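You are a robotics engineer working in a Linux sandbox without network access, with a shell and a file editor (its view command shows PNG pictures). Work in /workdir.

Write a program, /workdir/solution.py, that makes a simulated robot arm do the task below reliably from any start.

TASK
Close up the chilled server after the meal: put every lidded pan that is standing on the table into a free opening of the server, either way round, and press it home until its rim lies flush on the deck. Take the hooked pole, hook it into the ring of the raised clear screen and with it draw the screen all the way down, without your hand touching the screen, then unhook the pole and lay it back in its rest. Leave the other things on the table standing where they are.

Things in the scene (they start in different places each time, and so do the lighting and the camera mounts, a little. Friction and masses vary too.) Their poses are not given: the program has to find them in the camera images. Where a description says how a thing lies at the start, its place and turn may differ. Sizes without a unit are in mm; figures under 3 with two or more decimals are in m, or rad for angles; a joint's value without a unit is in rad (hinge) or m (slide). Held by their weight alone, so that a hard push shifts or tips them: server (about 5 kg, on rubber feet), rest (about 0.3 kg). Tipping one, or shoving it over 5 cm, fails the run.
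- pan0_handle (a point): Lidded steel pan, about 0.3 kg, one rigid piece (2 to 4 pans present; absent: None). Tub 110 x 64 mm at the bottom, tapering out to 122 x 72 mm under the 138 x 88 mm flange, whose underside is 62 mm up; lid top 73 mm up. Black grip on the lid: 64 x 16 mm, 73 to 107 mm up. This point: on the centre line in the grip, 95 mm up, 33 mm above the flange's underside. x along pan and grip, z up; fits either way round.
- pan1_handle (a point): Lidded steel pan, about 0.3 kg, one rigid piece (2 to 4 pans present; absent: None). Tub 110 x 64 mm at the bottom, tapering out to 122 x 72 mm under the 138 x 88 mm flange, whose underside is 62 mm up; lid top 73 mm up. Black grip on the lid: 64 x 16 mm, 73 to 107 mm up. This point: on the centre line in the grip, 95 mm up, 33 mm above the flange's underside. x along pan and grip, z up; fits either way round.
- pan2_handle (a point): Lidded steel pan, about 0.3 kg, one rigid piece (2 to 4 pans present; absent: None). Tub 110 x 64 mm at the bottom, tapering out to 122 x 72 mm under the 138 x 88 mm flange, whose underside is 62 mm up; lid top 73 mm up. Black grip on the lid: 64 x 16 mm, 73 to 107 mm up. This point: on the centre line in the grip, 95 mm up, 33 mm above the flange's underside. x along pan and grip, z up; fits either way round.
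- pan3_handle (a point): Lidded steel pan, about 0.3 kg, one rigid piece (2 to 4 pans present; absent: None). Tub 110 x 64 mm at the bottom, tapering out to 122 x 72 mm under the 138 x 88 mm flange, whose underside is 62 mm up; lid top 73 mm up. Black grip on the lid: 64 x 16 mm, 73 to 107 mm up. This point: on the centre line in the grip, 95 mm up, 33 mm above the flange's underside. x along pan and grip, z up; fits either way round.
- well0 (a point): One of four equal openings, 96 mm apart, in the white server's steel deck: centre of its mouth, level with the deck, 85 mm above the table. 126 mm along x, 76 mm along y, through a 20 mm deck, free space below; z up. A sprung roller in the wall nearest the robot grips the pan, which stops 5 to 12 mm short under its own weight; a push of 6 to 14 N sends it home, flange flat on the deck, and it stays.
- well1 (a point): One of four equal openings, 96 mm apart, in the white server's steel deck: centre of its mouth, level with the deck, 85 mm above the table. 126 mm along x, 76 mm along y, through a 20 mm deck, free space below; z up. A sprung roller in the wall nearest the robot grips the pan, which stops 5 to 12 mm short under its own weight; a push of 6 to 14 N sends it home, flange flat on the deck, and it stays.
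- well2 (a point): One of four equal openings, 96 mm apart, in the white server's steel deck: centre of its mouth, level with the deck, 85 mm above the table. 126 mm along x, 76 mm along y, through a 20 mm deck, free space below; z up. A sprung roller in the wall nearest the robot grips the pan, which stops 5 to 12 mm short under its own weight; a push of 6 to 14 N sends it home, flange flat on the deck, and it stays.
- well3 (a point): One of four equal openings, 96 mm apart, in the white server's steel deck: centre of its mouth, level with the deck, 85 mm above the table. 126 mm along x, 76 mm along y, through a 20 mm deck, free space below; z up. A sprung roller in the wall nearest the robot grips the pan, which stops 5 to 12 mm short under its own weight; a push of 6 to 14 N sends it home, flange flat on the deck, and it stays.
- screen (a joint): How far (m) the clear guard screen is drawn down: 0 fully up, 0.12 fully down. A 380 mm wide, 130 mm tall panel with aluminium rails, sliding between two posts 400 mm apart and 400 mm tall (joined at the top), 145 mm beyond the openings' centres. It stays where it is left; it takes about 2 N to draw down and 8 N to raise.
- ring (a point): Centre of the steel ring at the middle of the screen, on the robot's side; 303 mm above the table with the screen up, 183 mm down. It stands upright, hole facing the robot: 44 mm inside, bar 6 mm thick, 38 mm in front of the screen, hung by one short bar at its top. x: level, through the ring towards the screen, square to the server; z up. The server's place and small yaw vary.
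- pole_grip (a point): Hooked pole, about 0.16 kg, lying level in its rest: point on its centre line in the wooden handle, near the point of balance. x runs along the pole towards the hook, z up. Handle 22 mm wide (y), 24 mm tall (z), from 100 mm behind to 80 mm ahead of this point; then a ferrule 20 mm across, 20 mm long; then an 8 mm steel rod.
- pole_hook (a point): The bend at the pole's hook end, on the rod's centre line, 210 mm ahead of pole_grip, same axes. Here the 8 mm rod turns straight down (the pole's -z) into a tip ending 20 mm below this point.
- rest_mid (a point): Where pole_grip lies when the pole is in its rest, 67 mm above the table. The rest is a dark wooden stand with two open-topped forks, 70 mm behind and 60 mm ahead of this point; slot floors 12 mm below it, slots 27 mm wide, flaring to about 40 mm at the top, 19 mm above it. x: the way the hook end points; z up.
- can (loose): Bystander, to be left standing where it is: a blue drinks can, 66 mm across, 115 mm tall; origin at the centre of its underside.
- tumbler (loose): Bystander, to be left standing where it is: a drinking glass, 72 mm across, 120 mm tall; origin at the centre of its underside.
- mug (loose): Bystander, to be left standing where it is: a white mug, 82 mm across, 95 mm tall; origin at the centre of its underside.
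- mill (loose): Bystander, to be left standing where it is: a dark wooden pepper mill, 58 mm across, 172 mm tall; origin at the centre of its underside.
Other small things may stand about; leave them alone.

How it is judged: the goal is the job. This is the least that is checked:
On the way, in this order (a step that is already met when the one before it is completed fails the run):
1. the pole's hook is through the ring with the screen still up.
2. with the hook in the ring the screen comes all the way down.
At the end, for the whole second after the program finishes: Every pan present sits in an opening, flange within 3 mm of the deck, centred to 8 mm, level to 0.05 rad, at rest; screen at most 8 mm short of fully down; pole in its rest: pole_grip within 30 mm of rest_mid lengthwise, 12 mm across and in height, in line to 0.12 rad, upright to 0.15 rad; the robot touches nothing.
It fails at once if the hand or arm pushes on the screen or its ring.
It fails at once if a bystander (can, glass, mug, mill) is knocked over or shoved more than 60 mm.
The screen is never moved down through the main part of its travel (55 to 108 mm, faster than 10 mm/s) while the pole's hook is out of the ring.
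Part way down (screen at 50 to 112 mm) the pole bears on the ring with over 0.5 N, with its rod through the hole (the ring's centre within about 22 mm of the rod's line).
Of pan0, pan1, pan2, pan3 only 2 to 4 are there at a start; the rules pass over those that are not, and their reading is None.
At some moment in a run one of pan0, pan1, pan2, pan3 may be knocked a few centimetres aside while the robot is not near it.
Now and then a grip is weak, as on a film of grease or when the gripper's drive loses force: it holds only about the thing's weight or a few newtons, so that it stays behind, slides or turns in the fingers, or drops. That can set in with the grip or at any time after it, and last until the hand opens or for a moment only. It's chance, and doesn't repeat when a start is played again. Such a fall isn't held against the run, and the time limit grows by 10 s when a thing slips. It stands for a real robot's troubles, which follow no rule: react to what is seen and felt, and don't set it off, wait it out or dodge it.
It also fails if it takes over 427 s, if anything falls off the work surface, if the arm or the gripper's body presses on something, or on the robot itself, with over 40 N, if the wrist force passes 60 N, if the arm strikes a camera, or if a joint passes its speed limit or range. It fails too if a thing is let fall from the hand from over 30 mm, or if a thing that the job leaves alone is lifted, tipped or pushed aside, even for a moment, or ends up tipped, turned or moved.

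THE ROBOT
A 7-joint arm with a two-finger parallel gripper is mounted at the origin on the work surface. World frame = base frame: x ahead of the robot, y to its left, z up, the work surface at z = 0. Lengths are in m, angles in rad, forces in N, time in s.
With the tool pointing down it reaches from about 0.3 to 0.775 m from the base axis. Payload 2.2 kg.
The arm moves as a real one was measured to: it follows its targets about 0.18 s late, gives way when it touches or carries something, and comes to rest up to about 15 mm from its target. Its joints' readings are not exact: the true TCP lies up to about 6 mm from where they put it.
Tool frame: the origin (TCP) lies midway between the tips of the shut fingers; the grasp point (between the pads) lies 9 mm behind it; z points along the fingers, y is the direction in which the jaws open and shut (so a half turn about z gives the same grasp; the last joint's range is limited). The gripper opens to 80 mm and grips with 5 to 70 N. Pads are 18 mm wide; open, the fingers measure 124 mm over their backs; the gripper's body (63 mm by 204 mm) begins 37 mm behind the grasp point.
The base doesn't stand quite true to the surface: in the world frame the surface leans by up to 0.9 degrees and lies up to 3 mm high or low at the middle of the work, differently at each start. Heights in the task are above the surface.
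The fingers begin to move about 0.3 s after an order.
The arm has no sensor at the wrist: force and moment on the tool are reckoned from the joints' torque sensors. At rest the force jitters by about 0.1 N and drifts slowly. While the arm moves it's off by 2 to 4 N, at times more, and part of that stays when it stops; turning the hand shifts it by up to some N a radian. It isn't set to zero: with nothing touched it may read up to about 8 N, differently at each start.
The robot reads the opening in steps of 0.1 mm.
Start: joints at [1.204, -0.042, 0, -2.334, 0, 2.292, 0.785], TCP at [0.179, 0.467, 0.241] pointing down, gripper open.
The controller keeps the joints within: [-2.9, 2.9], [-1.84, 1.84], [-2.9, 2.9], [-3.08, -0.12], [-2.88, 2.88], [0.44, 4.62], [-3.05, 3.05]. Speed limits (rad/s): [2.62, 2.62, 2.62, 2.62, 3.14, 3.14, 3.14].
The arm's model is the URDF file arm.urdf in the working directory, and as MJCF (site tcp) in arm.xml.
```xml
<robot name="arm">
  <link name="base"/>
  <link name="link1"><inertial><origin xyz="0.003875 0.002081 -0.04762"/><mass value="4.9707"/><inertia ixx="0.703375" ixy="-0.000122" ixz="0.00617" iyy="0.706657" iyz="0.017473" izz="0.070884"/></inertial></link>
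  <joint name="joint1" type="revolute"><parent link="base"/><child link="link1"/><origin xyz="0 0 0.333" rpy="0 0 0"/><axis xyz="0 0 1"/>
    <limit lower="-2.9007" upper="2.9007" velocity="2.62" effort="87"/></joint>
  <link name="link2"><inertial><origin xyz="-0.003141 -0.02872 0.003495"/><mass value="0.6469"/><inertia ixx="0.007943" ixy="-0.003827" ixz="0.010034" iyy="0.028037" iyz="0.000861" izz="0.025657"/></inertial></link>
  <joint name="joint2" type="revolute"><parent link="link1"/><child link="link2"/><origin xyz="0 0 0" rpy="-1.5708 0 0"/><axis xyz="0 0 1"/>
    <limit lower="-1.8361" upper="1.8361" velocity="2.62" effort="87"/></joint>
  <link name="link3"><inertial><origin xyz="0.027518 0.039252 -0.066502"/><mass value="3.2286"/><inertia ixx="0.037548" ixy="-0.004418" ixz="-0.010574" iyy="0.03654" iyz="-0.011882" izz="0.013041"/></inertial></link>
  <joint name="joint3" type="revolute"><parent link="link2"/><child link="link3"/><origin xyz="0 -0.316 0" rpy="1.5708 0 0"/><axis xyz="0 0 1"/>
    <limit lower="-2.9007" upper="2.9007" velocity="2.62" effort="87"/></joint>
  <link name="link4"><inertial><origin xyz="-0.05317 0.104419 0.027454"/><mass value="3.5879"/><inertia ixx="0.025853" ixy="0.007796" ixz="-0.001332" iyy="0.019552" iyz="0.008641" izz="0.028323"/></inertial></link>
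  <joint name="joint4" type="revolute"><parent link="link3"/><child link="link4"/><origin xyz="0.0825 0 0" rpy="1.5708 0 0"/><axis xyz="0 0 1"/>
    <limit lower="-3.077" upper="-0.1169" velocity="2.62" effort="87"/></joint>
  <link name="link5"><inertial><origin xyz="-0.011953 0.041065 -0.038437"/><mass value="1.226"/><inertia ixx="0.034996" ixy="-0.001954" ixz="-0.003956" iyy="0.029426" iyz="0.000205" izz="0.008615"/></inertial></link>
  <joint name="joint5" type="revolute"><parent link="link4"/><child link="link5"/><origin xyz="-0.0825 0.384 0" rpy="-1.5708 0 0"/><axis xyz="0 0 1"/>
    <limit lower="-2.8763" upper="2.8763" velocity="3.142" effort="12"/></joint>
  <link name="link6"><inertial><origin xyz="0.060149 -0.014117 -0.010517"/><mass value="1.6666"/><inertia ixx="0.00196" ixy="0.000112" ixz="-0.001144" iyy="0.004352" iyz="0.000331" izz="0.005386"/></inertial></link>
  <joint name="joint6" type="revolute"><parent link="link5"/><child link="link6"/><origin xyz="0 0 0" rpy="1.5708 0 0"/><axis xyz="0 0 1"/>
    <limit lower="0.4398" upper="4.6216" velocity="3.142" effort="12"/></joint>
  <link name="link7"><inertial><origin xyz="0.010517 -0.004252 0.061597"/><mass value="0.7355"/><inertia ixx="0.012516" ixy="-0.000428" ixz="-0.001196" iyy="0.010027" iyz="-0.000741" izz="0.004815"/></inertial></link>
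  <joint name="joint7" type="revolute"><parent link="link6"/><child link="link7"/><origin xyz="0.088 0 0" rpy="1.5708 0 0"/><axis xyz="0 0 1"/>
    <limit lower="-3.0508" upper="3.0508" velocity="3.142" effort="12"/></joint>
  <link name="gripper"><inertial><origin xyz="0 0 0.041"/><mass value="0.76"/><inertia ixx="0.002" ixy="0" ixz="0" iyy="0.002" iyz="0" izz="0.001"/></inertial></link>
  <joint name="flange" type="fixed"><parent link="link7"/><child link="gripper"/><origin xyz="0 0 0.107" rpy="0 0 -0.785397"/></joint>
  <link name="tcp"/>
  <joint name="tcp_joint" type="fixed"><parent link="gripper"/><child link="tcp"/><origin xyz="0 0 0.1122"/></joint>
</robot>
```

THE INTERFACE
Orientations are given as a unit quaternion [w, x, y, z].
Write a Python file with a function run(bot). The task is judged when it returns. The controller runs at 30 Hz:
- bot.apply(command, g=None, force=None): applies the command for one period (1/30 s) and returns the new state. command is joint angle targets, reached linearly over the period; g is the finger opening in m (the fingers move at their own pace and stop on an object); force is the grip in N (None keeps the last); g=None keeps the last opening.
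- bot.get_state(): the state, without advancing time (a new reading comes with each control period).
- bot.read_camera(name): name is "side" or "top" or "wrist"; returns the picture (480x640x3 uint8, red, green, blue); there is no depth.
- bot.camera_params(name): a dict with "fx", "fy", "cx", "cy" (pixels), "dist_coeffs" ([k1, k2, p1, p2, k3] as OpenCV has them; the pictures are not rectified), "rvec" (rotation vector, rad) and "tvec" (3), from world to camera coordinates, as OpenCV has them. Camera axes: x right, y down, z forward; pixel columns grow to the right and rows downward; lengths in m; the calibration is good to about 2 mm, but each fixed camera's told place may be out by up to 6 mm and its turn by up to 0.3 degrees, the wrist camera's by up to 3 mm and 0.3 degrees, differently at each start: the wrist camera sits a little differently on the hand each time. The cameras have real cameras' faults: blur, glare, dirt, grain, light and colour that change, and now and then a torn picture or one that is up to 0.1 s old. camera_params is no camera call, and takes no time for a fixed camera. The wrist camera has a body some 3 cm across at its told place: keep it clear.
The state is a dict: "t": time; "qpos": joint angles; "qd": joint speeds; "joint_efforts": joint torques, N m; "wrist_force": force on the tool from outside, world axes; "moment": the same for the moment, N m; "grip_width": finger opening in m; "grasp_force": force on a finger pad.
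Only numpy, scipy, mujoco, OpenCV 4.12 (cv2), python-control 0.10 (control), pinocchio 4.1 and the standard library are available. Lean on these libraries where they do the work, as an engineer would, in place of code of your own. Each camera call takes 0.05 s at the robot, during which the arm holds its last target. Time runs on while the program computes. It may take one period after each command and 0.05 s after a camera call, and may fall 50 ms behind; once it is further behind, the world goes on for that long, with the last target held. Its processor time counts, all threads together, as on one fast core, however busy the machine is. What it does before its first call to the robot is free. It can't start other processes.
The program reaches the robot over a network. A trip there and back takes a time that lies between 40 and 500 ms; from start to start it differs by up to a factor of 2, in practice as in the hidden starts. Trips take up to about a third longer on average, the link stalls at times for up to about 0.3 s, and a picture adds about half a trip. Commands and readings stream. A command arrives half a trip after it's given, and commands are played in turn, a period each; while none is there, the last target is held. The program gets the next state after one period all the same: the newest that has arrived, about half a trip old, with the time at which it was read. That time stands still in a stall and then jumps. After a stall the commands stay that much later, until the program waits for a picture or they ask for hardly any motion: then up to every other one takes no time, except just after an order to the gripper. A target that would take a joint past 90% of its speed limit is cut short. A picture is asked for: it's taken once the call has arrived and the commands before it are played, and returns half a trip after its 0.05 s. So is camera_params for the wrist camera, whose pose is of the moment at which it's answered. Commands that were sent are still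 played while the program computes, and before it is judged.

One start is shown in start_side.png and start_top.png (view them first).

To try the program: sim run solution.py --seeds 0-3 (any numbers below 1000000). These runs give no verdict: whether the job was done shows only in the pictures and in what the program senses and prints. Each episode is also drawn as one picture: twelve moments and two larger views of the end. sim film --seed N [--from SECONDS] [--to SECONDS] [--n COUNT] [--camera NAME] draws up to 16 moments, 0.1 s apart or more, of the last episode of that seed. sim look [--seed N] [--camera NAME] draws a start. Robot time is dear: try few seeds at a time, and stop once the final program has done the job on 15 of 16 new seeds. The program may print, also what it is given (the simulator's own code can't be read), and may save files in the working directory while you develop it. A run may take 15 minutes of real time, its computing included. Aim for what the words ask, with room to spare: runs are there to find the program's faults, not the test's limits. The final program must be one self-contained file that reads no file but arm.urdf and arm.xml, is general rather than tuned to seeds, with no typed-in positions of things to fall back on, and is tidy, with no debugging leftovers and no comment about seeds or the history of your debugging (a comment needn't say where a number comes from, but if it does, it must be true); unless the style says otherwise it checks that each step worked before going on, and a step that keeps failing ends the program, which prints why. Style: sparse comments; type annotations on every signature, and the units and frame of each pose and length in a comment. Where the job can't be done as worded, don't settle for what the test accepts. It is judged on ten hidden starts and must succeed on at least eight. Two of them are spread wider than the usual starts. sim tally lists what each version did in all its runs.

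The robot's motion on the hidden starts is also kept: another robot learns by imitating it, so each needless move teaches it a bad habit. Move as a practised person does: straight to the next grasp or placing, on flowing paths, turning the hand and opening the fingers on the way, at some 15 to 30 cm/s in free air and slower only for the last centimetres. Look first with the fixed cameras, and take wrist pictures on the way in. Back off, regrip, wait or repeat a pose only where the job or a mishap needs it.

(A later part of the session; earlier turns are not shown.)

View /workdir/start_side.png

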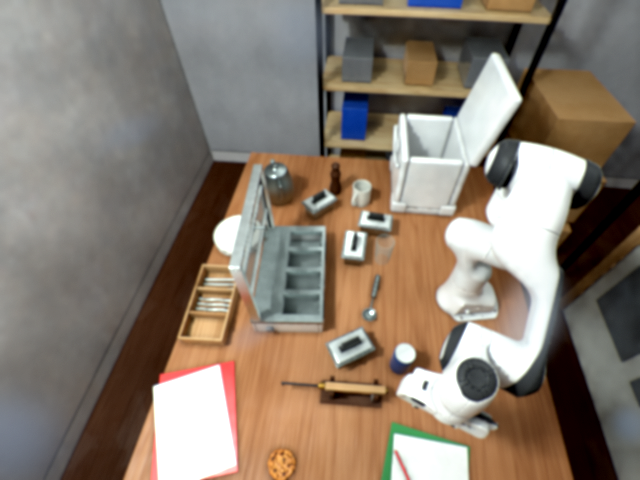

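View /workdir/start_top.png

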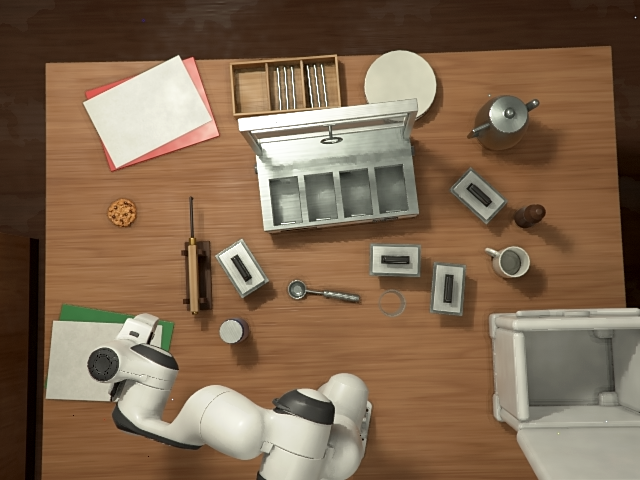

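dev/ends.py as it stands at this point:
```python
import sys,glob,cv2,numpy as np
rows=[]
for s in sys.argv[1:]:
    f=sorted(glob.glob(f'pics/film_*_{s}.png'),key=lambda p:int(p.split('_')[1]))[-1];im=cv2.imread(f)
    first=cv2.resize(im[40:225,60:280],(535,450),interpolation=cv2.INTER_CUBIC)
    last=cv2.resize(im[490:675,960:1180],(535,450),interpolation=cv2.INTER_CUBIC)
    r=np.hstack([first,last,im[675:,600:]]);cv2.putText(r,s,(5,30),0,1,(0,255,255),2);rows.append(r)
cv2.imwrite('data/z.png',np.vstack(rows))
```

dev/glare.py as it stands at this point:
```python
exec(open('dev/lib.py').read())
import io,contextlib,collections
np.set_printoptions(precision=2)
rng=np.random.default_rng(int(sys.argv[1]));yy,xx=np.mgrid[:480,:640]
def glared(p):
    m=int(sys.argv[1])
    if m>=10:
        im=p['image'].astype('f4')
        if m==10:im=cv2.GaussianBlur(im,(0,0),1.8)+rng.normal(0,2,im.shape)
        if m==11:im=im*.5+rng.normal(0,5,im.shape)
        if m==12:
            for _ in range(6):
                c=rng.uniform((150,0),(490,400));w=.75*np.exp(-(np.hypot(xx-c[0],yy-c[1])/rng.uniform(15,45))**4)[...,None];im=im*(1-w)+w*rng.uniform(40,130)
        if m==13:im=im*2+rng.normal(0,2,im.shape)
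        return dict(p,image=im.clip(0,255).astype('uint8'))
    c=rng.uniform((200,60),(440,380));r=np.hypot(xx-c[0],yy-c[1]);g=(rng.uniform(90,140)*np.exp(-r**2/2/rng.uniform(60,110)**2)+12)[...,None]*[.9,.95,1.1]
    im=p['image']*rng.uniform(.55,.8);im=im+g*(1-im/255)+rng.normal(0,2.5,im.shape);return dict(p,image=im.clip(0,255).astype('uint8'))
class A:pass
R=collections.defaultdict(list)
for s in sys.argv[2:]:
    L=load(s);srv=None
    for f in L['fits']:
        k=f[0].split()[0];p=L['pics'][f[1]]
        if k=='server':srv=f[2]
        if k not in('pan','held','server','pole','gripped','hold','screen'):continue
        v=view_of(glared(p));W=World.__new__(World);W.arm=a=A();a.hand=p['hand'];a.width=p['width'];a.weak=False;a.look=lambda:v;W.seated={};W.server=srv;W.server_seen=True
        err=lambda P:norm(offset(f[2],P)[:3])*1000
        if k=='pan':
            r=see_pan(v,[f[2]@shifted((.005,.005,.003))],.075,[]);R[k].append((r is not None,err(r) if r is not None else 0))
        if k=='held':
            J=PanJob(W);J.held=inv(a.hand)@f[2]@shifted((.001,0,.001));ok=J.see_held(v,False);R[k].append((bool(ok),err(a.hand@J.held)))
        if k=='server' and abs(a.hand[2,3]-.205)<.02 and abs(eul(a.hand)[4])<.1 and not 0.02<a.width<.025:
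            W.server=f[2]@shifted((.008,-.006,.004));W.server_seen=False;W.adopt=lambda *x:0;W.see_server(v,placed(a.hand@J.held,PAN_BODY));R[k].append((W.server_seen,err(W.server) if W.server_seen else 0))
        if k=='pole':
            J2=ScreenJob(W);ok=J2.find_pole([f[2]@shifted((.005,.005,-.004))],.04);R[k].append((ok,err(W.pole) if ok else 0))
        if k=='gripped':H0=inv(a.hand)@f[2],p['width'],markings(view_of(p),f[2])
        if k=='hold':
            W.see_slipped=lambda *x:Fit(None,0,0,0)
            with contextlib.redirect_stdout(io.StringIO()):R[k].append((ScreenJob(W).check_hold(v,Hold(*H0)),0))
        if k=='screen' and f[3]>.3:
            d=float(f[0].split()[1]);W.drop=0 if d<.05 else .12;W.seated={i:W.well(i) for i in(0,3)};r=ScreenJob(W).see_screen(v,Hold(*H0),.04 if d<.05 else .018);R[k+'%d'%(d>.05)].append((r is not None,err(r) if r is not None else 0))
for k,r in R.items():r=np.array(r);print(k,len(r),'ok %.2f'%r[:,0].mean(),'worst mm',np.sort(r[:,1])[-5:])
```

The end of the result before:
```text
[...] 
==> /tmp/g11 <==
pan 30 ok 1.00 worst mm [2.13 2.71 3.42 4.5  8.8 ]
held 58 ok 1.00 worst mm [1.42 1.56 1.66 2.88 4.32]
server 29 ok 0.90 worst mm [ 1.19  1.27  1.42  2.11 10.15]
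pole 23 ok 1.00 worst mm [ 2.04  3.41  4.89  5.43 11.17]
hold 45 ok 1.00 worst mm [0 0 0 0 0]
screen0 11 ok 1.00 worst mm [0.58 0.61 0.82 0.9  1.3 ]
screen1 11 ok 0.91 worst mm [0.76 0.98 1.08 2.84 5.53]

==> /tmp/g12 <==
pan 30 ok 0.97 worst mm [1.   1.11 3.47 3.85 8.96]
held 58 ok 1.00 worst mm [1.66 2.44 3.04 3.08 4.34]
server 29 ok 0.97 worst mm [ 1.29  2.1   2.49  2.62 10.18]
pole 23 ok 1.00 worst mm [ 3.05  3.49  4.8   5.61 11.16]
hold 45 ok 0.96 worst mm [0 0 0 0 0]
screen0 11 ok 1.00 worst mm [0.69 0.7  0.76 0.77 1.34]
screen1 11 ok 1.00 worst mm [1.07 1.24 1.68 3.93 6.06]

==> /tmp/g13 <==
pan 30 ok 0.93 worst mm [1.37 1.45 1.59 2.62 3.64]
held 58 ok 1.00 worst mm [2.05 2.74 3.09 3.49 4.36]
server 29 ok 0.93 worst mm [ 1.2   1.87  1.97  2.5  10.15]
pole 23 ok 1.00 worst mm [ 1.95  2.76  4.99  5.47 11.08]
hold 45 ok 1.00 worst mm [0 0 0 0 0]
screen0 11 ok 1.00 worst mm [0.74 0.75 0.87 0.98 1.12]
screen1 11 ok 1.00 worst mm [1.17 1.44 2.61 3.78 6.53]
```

```bash
cd /workdir && sed "s/^for k,r in R.items.*//; s/^        if k=='screen' and/        if k in('pan','server') and R[k] and R.get('n'+k,0)!=len(R[k]):\n            R['n'+k]=len(R[k])\n            if not R[k][-1][0] or R[k][-1][1]>5:print(s,k,'pic',f[1],'nth',sum(g[0].split()[0]==k and g[1]<=f[1] for g in L['fits']),'logged sup %.2f'%f[3],R[k][-1],offset(f[2],W.server if k=='server' else f[2] if r is None else r)[:3]*1000)\n        if k=='screen' and/" dev/glare.py > dev/glare2.py; export OMP_NUM_THREADS=1 OPENBLAS_NUM_THREADS=1; S="510 409 54 71 109 20 21 22 24 25 27"; for i in 10 11 13; do python dev/glare2.py $i $S > /tmp/g$i 2>&1 & done; wait; tail -n 20 /tmp/g1[013]
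```

```text
==> /tmp/g10 <==
510 pan pic 2 nth 1 logged sup 0.80 (True, np.float64(5.647743163445524)) [4.6  0.3  3.26]
510 server pic 12 nth 4 logged sup 0.80 (False, 0) [ 8. -6.  4.]
21 server pic 12 nth 4 logged sup 0.86 (False, 0) [ 8. -6.  4.]
24 pan pic 5 nth 2 logged sup 0.65 (True, np.float64(8.788487000924306)) [-8.7  -0.06 -1.27]
25 server pic 6 nth 2 logged sup 0.78 (False, 0) [ 8. -6.  4.]
27 server pic 12 nth 4 logged sup 0.90 (True, np.float64(9.668702412210488)) [-3.74  2.25  8.63]

==> /tmp/g11 <==
510 server pic 9 nth 3 logged sup 0.74 (False, 0) [ 8. -6.  4.]
510 server pic 12 nth 4 logged sup 0.80 (False, 0) [ 8. -6.  4.]
21 server pic 12 nth 4 logged sup 0.86 (False, 0) [ 8. -6.  4.]
24 pan pic 5 nth 2 logged sup 0.65 (True, np.float64(8.799291411397832)) [-8.71 -0.17 -1.21]
27 server pic 12 nth 4 logged sup 0.90 (True, np.float64(10.150403804024348)) [-3.65  2.93  9.01]

==> /tmp/g13 <==
510 server pic 9 nth 3 logged sup 0.74 (False, 0) [ 8. -6.  4.]
510 server pic 12 nth 4 logged sup 0.80 (False, 0) [ 8. -6.  4.]
21 pan pic 2 nth 1 logged sup 0.65 (False, 0) [ 0. -0.  0.]
24 pan pic 5 nth 2 logged sup 0.65 (False, 0) [0. 0. 0.]
27 server pic 12 nth 4 logged sup 0.90 (True, np.float64(10.148268567570323)) [-3.67  2.79  9.04]
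```

```bash
cd /workdir && awk 'length>120' solution.py; grep -nE 'say\(|DEV|log_|[^.]log\(|seed' solution.py; md5sum solution.py; sim run solution.py --seeds 530-537 | grep -v -e drawn -e printed; sim tally | tail -1
```

```text
1023c79f7dfcdaea1acd0717d2f3e213  solution.py
seed 530: ran (55.18 s, 1.65 s of it while the program computed)
  peaks (forces smoothed over 0.04 s; joint_speed as a share of its limit): {'wrist_N': 25.93, 'joint_speed': 0.53}
    Done: pans seated, screen down, pole in its rest
seed 531: ran (56.18 s, 1.88 s of it while the program computed)
  peaks (forces smoothed over 0.04 s; joint_speed as a share of its limit): {'wrist_N': 24.93, 'joint_speed': 0.59}
    Done: pans seated, screen down, pole in its rest
seed 532: ran (58.08 s, 1.68 s of it while the program computed)
  peaks (forces smoothed over 0.04 s; joint_speed as a share of its limit): {'wrist_N': 27.04, 'joint_speed': 0.59}
    Done: pans seated, screen down, pole in its rest
seed 533: ran (55.04 s, 1.74 s of it while the program computed)
  peaks (forces smoothed over 0.04 s; joint_speed as a share of its limit): {'wrist_N': 25.65, 'joint_speed': 0.52}
    The pole was not held firmly
    Done: pans seated, screen down, pole in its rest
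seed 534: ran (64.45 s, 1.61 s of it while the program computed)
  peaks (forces smoothed over 0.04 s; joint_speed as a share of its limit): {'wrist_N': 25.47, 'joint_speed': 0.52}
    Done: pans seated, screen down, pole in its rest
seed 535: ran (64.79 s, 1.65 s of it while the program computed)
  peaks (forces smoothed over 0.04 s; joint_speed as a share of its limit): {'wrist_N': 23.82, 'joint_speed': 0.37}
    Done: pans seated, screen down, pole in its rest
seed 536: ran (50.6 s, 1.46 s of it while the program computed)
  peaks (forces smoothed over 0.04 s; joint_speed as a share of its limit): {'wrist_N': 24.71, 'joint_speed': 0.59}
    A pan was not held firmly
    Done: pans seated, screen down, pole in its rest
seed 537: ran (60.48 s, 1.69 s of it while the program computed)
  peaks (forces smoothed over 0.04 s; joint_speed as a share of its limit): {'wrist_N': 23.37, 'joint_speed': 0.46}
    A pan was not held firmly
    Done: pans seated, screen down, pole in its rest
8 run
version 23, solution.py as it stands: 8 runs, on seeds 530-537; peak wrist force 27 N, highest fall 0 mm, largest shift of a thing to be left alone 0 mm
```

```bash
cd /workdir && sim run solution.py --seeds 538-545 | grep -v -e drawn -e printed; sim tally | tail -9; for g in "530 531 532 533" "534 535 536 537" "538 539 540 541" "542 543 544 545"; do python dev/ends.py $g; cp data/z.png data/e${g%% *}.png; done
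```

View /workdir/data/e530.png

View /workdir/data/e534.png

View /workdir/data/e538.png

View /workdir/data/e542.png

```text
seed 538: ran (55.38 s, 1.59 s of it while the program computed)
  peaks (forces smoothed over 0.04 s; joint_speed as a share of its limit): {'wrist_N': 23.97, 'joint_speed': 0.47}
    Done: pans seated, screen down, pole in its rest
seed 539: ran (59.04 s, 1.82 s of it while the program computed)
  peaks (forces smoothed over 0.04 s; joint_speed as a share of its limit): {'wrist_N': 23.86, 'joint_speed': 0.52}
    A pan was not held firmly
    Done: pans seated, screen down, pole in its rest
seed 540: ran (70.91 s, 2.04 s of it while the program computed)
  peaks (forces smoothed over 0.04 s; joint_speed as a share of its limit): {'wrist_N': 23.47, 'joint_speed': 0.58}
    A pan was not held firmly
    Done: pans seated, screen down, pole in its rest
seed 541: ran (51.25 s, 1.65 s of it while the program computed)
  peaks (forces smoothed over 0.04 s; joint_speed as a share of its limit): {'wrist_N': 23.97, 'joint_speed': 0.45}
    A pan was not held firmly
    Done: pans seated, screen down, pole in its rest
seed 542: ran (64.63 s, 1.77 s of it while the program computed)
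  peaks (forces smoothed over 0.04 s; joint_speed as a share of its limit): {'wrist_N': 24.04, 'joint_speed': 0.48}
    The pole was not held firmly
    Done: pans seated, screen down, pole in its rest
seed 543: ran (65.25 s, 1.81 s of it while the program computed)
  peaks (forces smoothed over 0.04 s; joint_speed as a share of its limit): {'wrist_N': 24.09, 'joint_speed': 0.42}
    Done: pans seated, screen down, pole in its rest
seed 544: ran (46.58 s, 1.41 s of it while the program computed)
  peaks (forces smoothed over 0.04 s; joint_speed as a share of its limit): {'wrist_N': 25.8, 'joint_speed': 0.42}
    Done: pans seated, screen down, pole in its rest
seed 545: ran (59.5 s, 1.84 s of it while the program computed)
  peaks (forces smoothed over 0.04 s; joint_speed as a share of its limit): {'wrist_N': 24.71, 'joint_speed': 0.41}
    A pan was not held firmly
    Done: pans seated, screen down, pole in its rest
8 run
version 15, solution.py: 16 runs, on seeds 200-215; peak wrist force 39 N, highest fall 3 mm, largest shift of a thing to be left alone 11 mm
version 16, dev/sol_dev.py: 1 runs, on seeds 215; peak wrist force 39 N, highest fall 0 mm, largest shift of a thing to be left alone 9 mm
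version 17, dev/sol_dev.py: 3 runs, on seeds 215,409,510; peak wrist force 25 N, highest fall 0 mm, largest shift of a thing to be left alone 0 mm
version 18, dev/blind.py: 1 runs, on seeds 215; peak wrist force 32 N, highest fall 0 mm, largest shift of a thing to be left alone 2 mm
version 19, solution.py: 11 runs, on seeds 500-510; peak wrist force 27 N, highest fall 2 mm, largest shift of a thing to be left alone 1 mm
version 20, solution.py: 6 runs, on seeds 520-525; peak wrist force 27 N, highest fall 18 mm, largest shift of a thing to be left alone 0 mm
version 21, dev/sol_dev.py: 1 runs, on seeds 524; peak wrist force 5 N, highest fall 0 mm, largest shift of a thing to be left alone 0 mm
version 22, dev/sol_dev.py: 1 runs, on seeds 524; peak wrist force 23 N, highest fall 1 mm, largest shift of a thing to be left alone 0 mm
version 23, solution.py as it stands: 16 runs, on seeds 530-545; peak wrist force 27 N, highest fall 0 mm, largest shift of a thing to be left alone 0 mm
```

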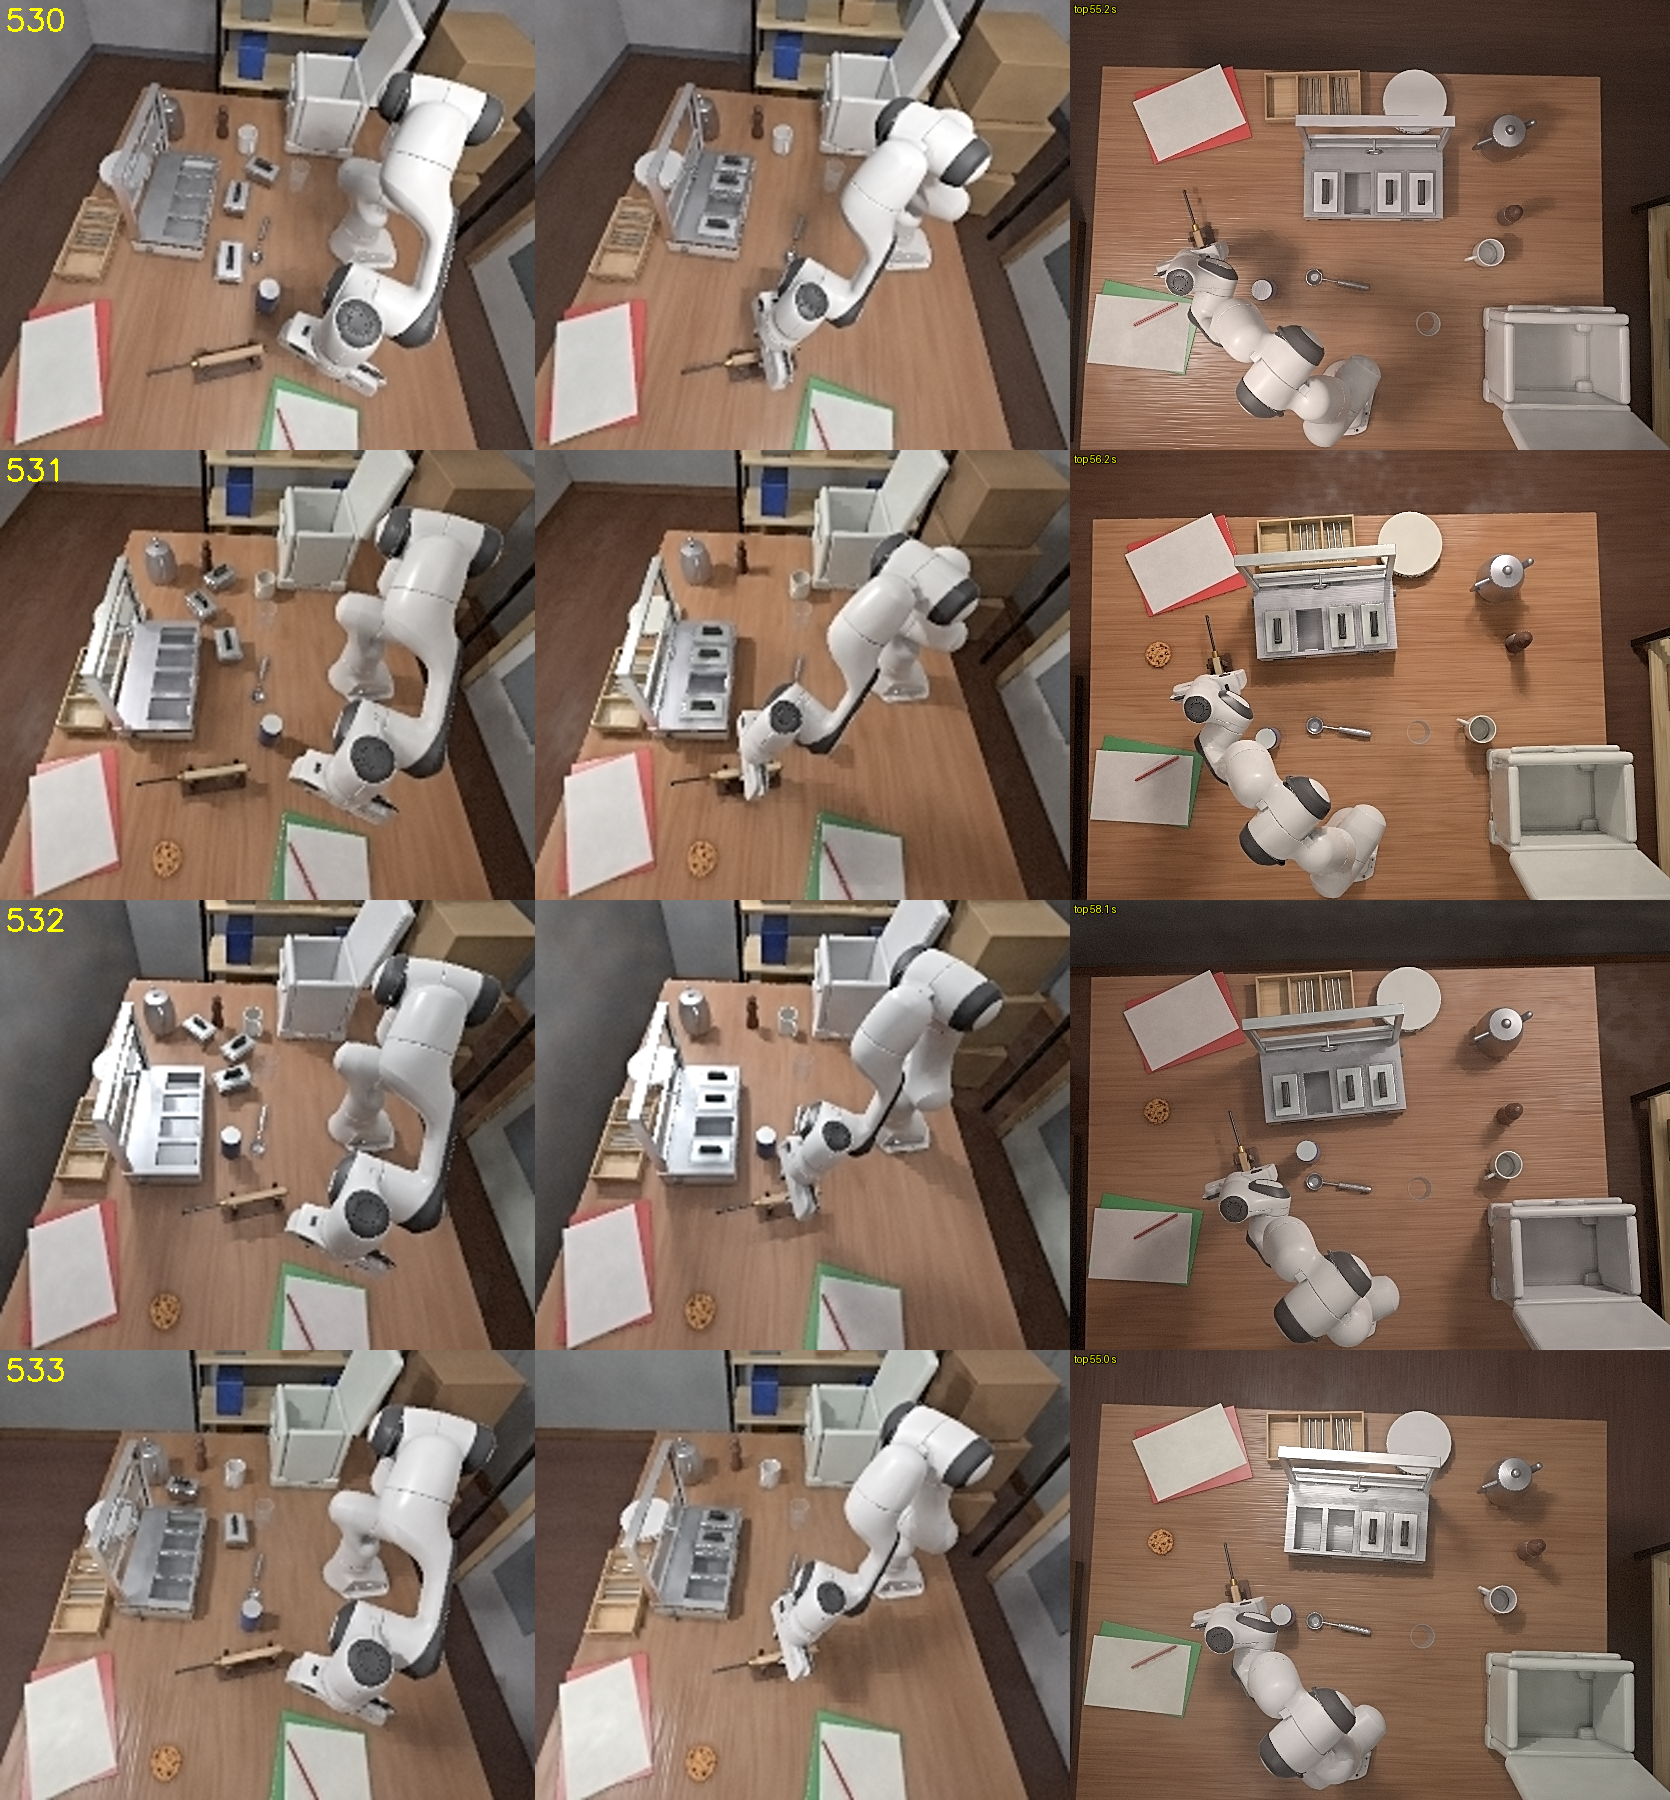

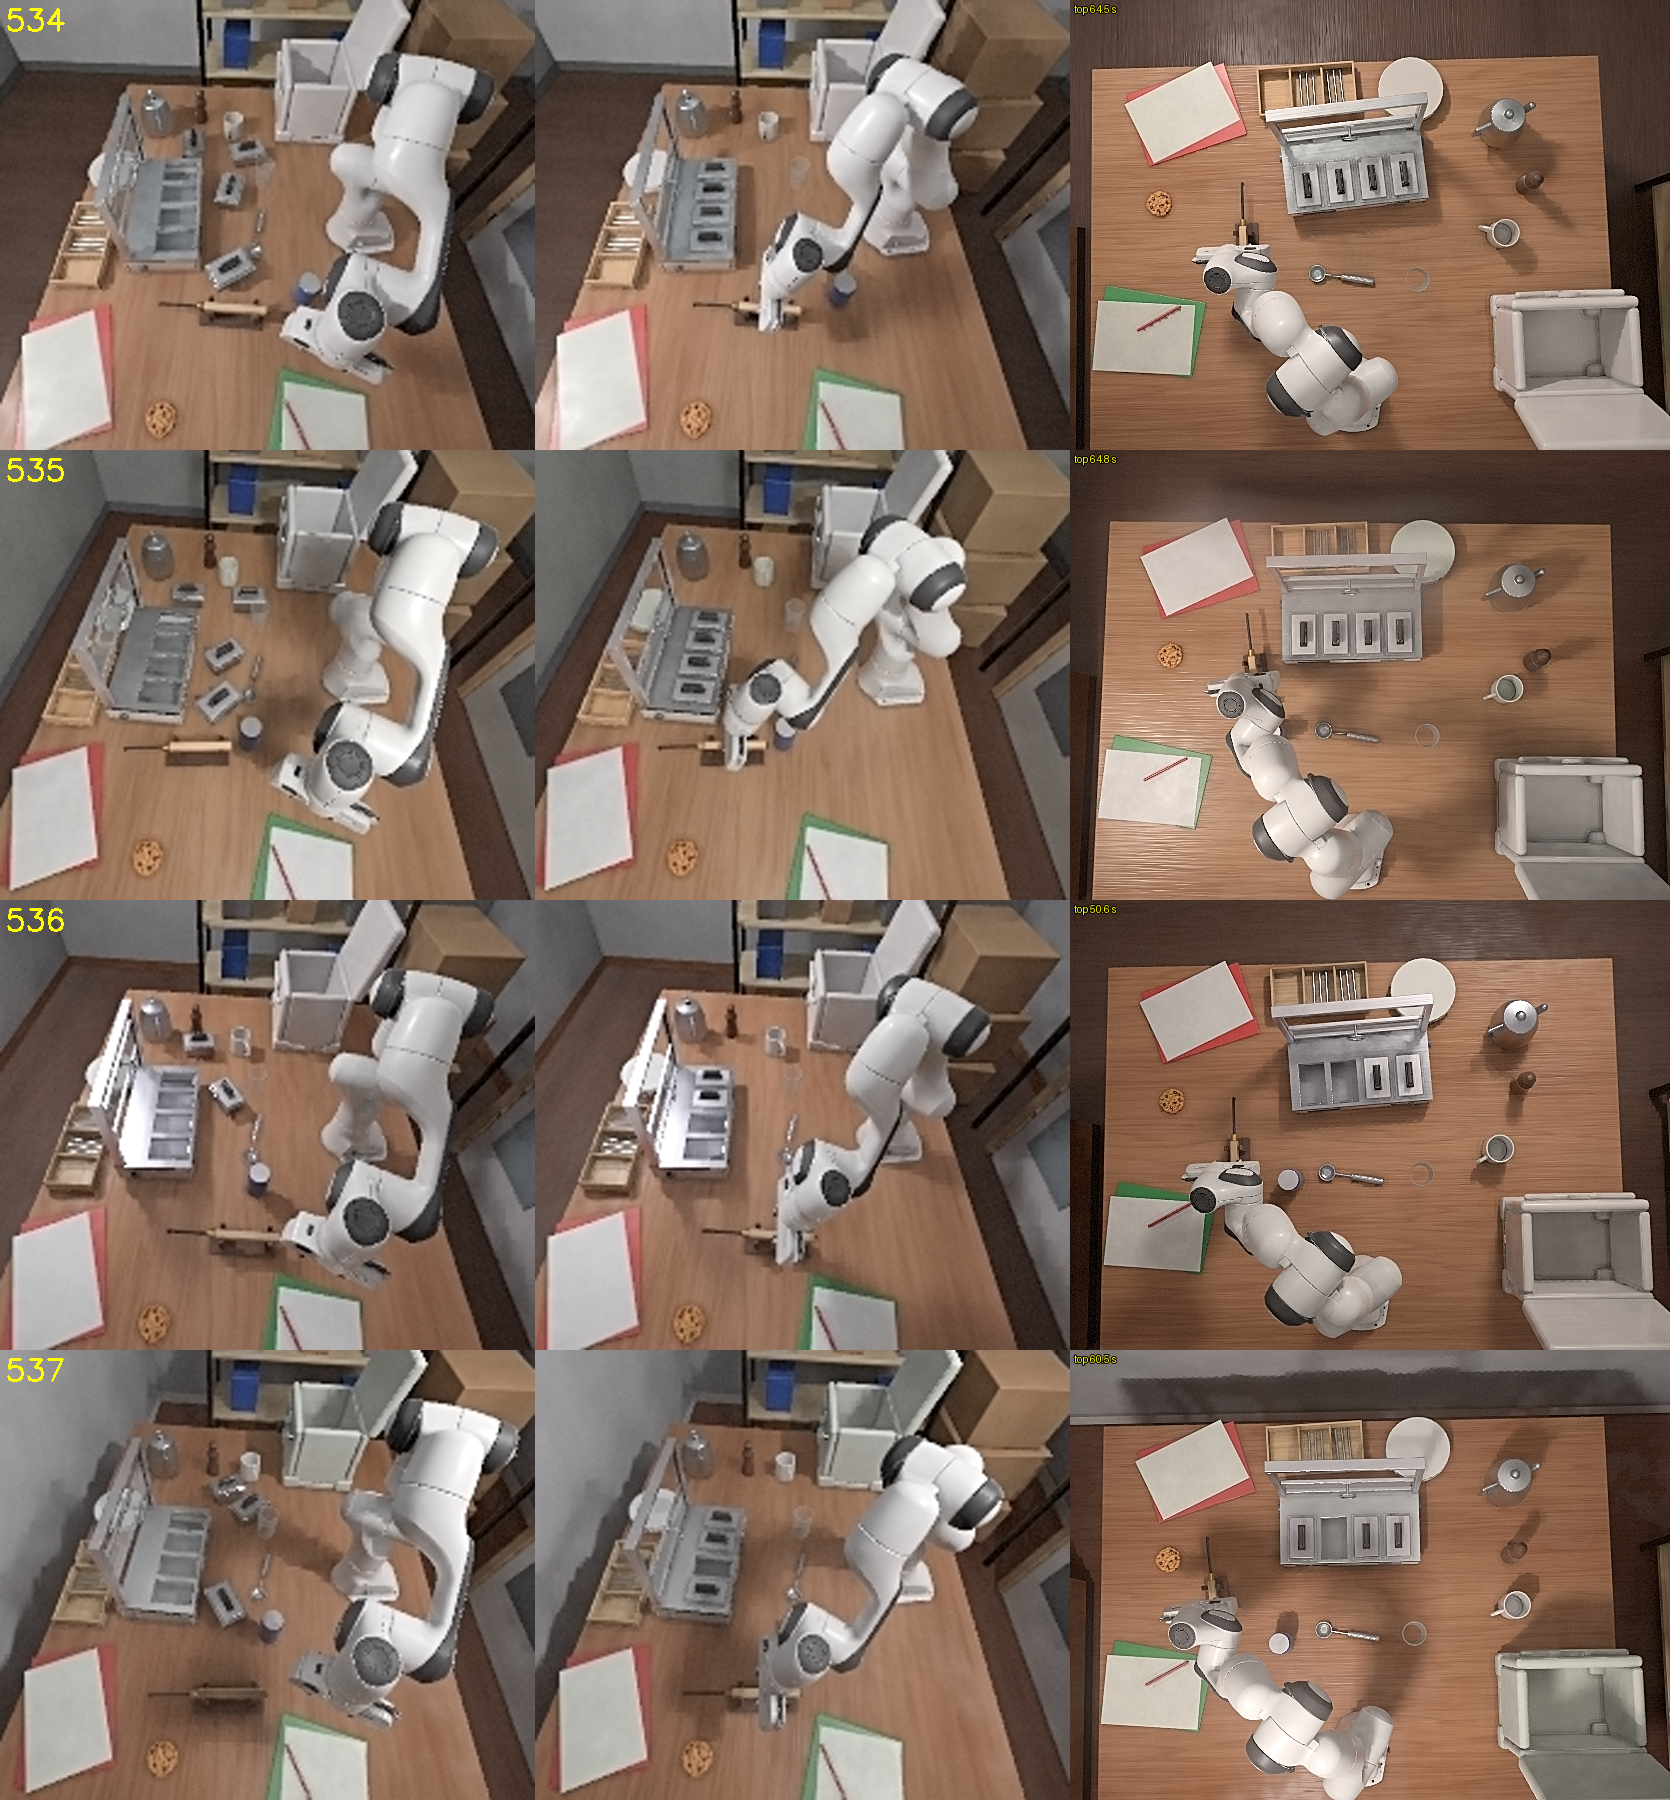

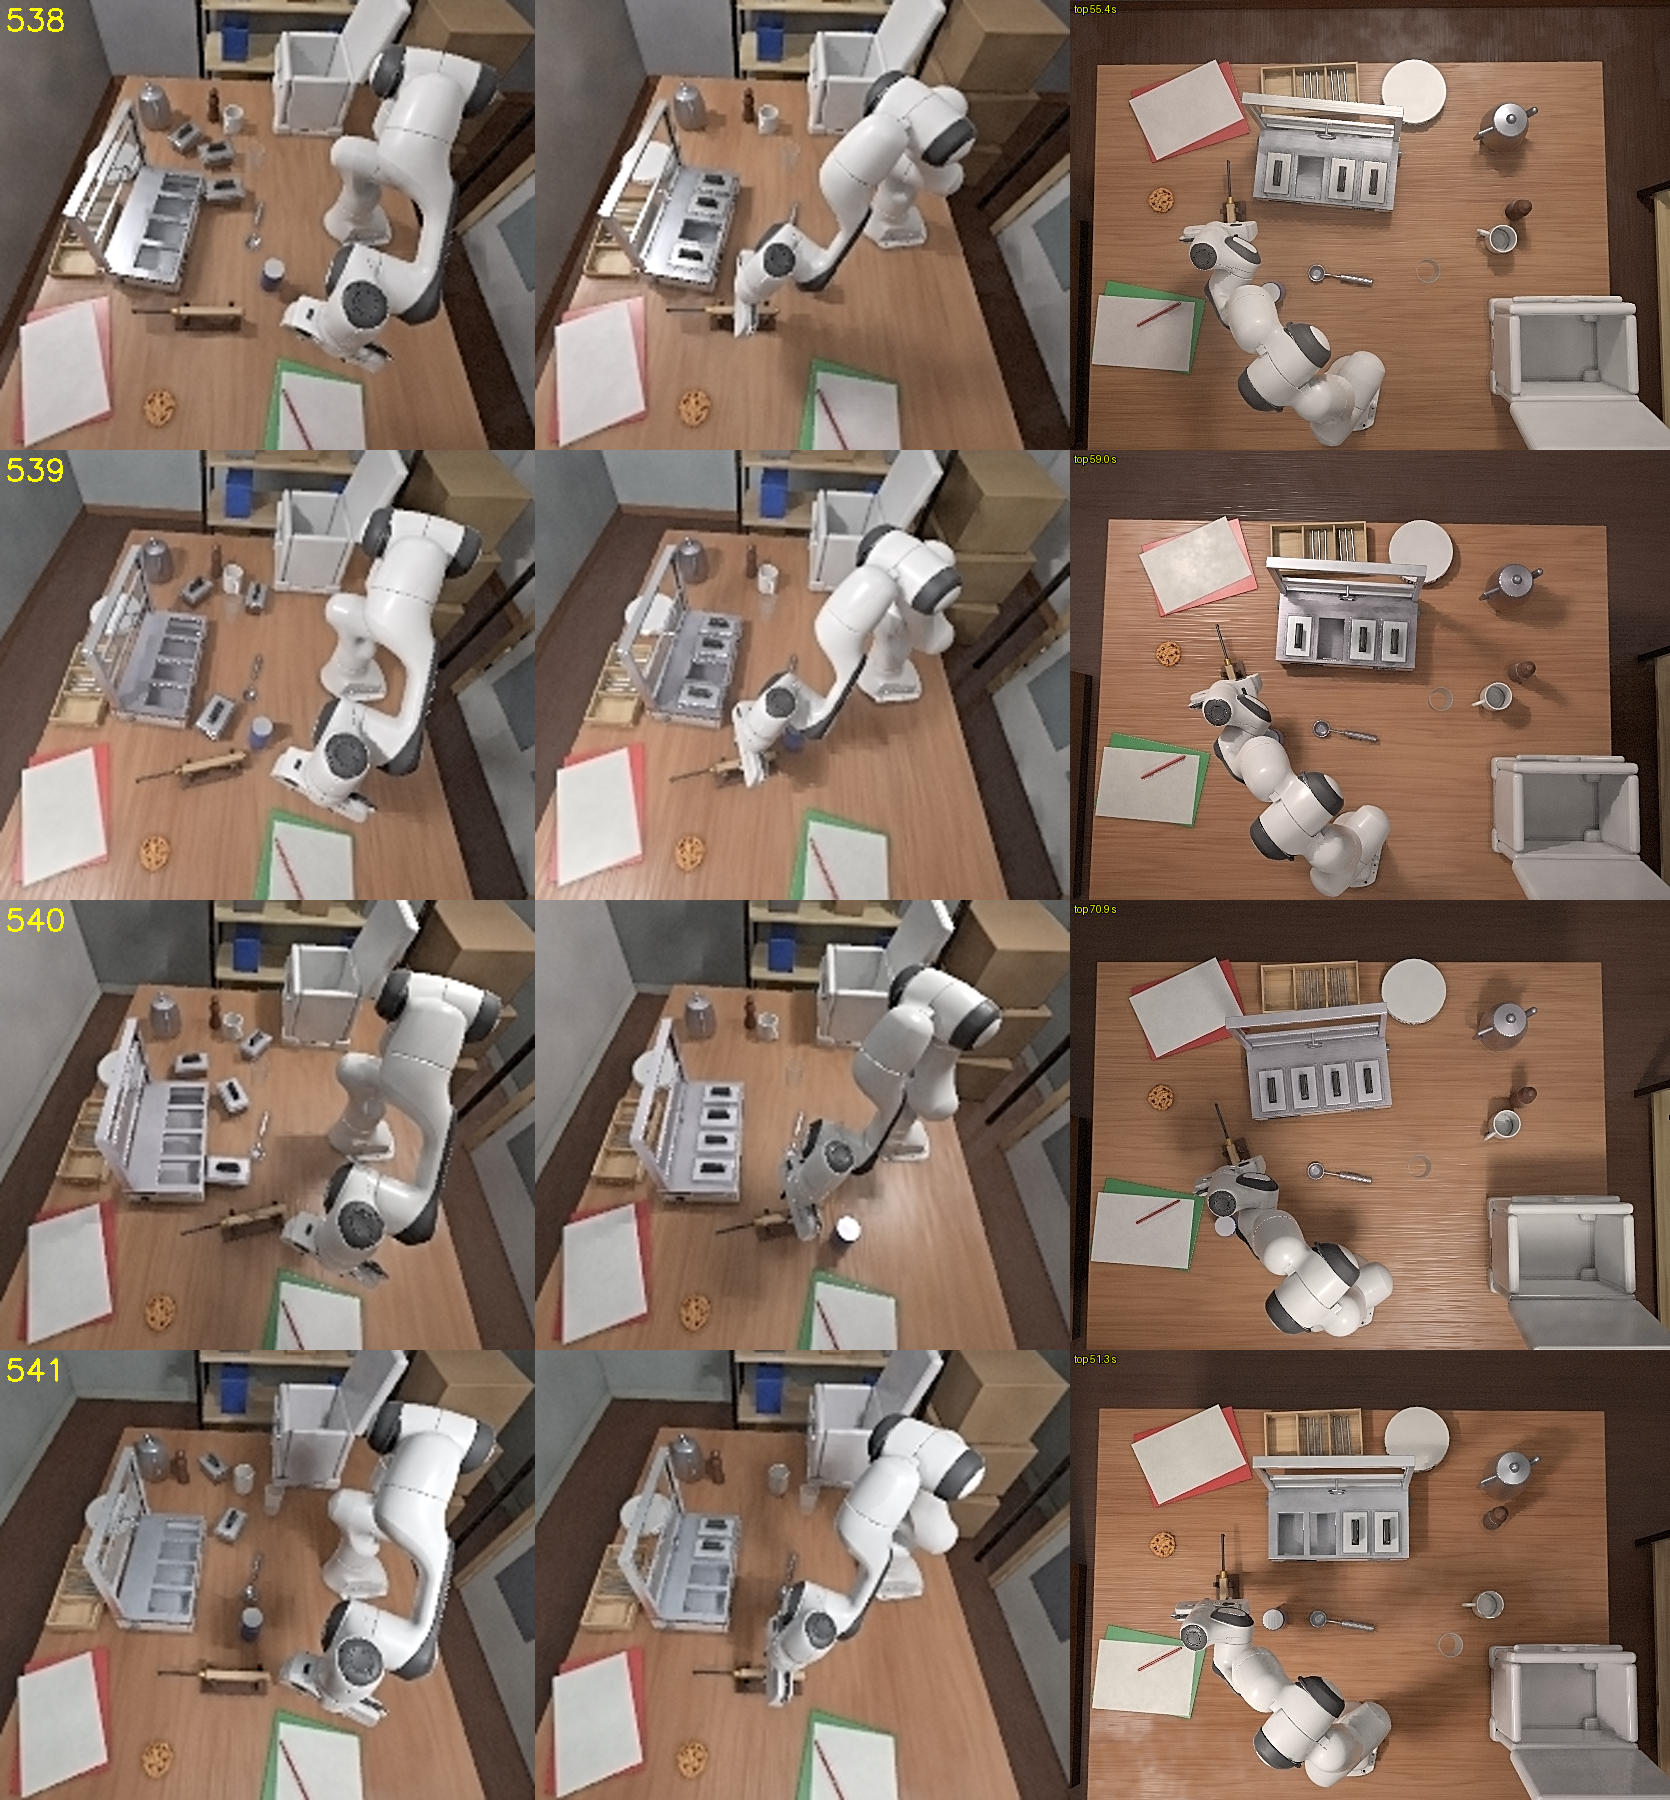

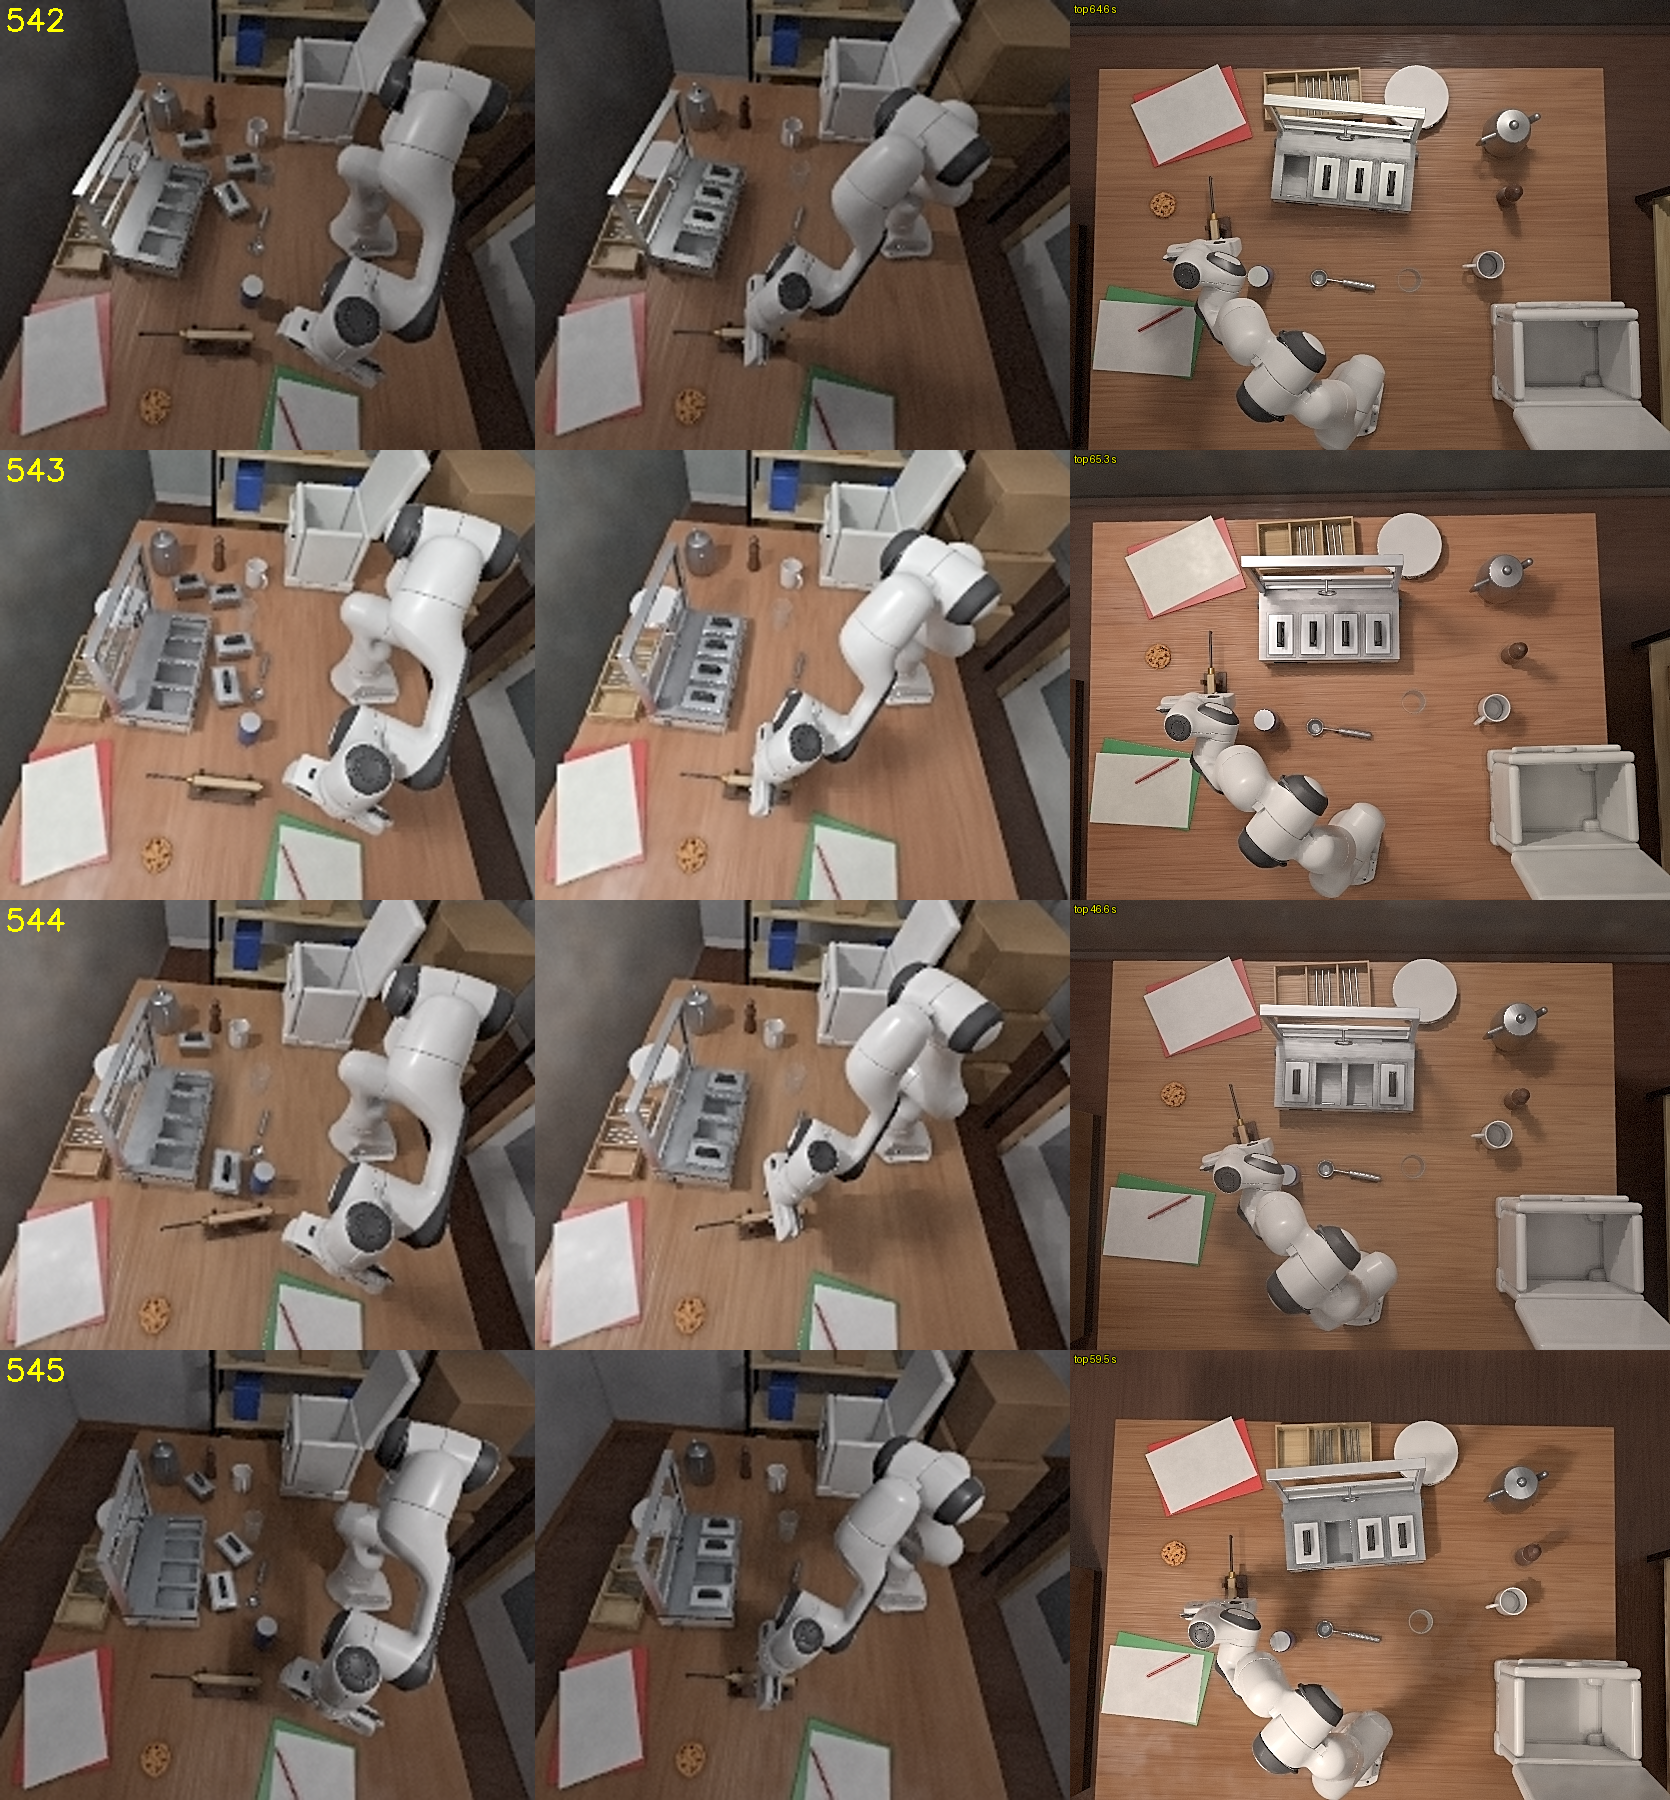

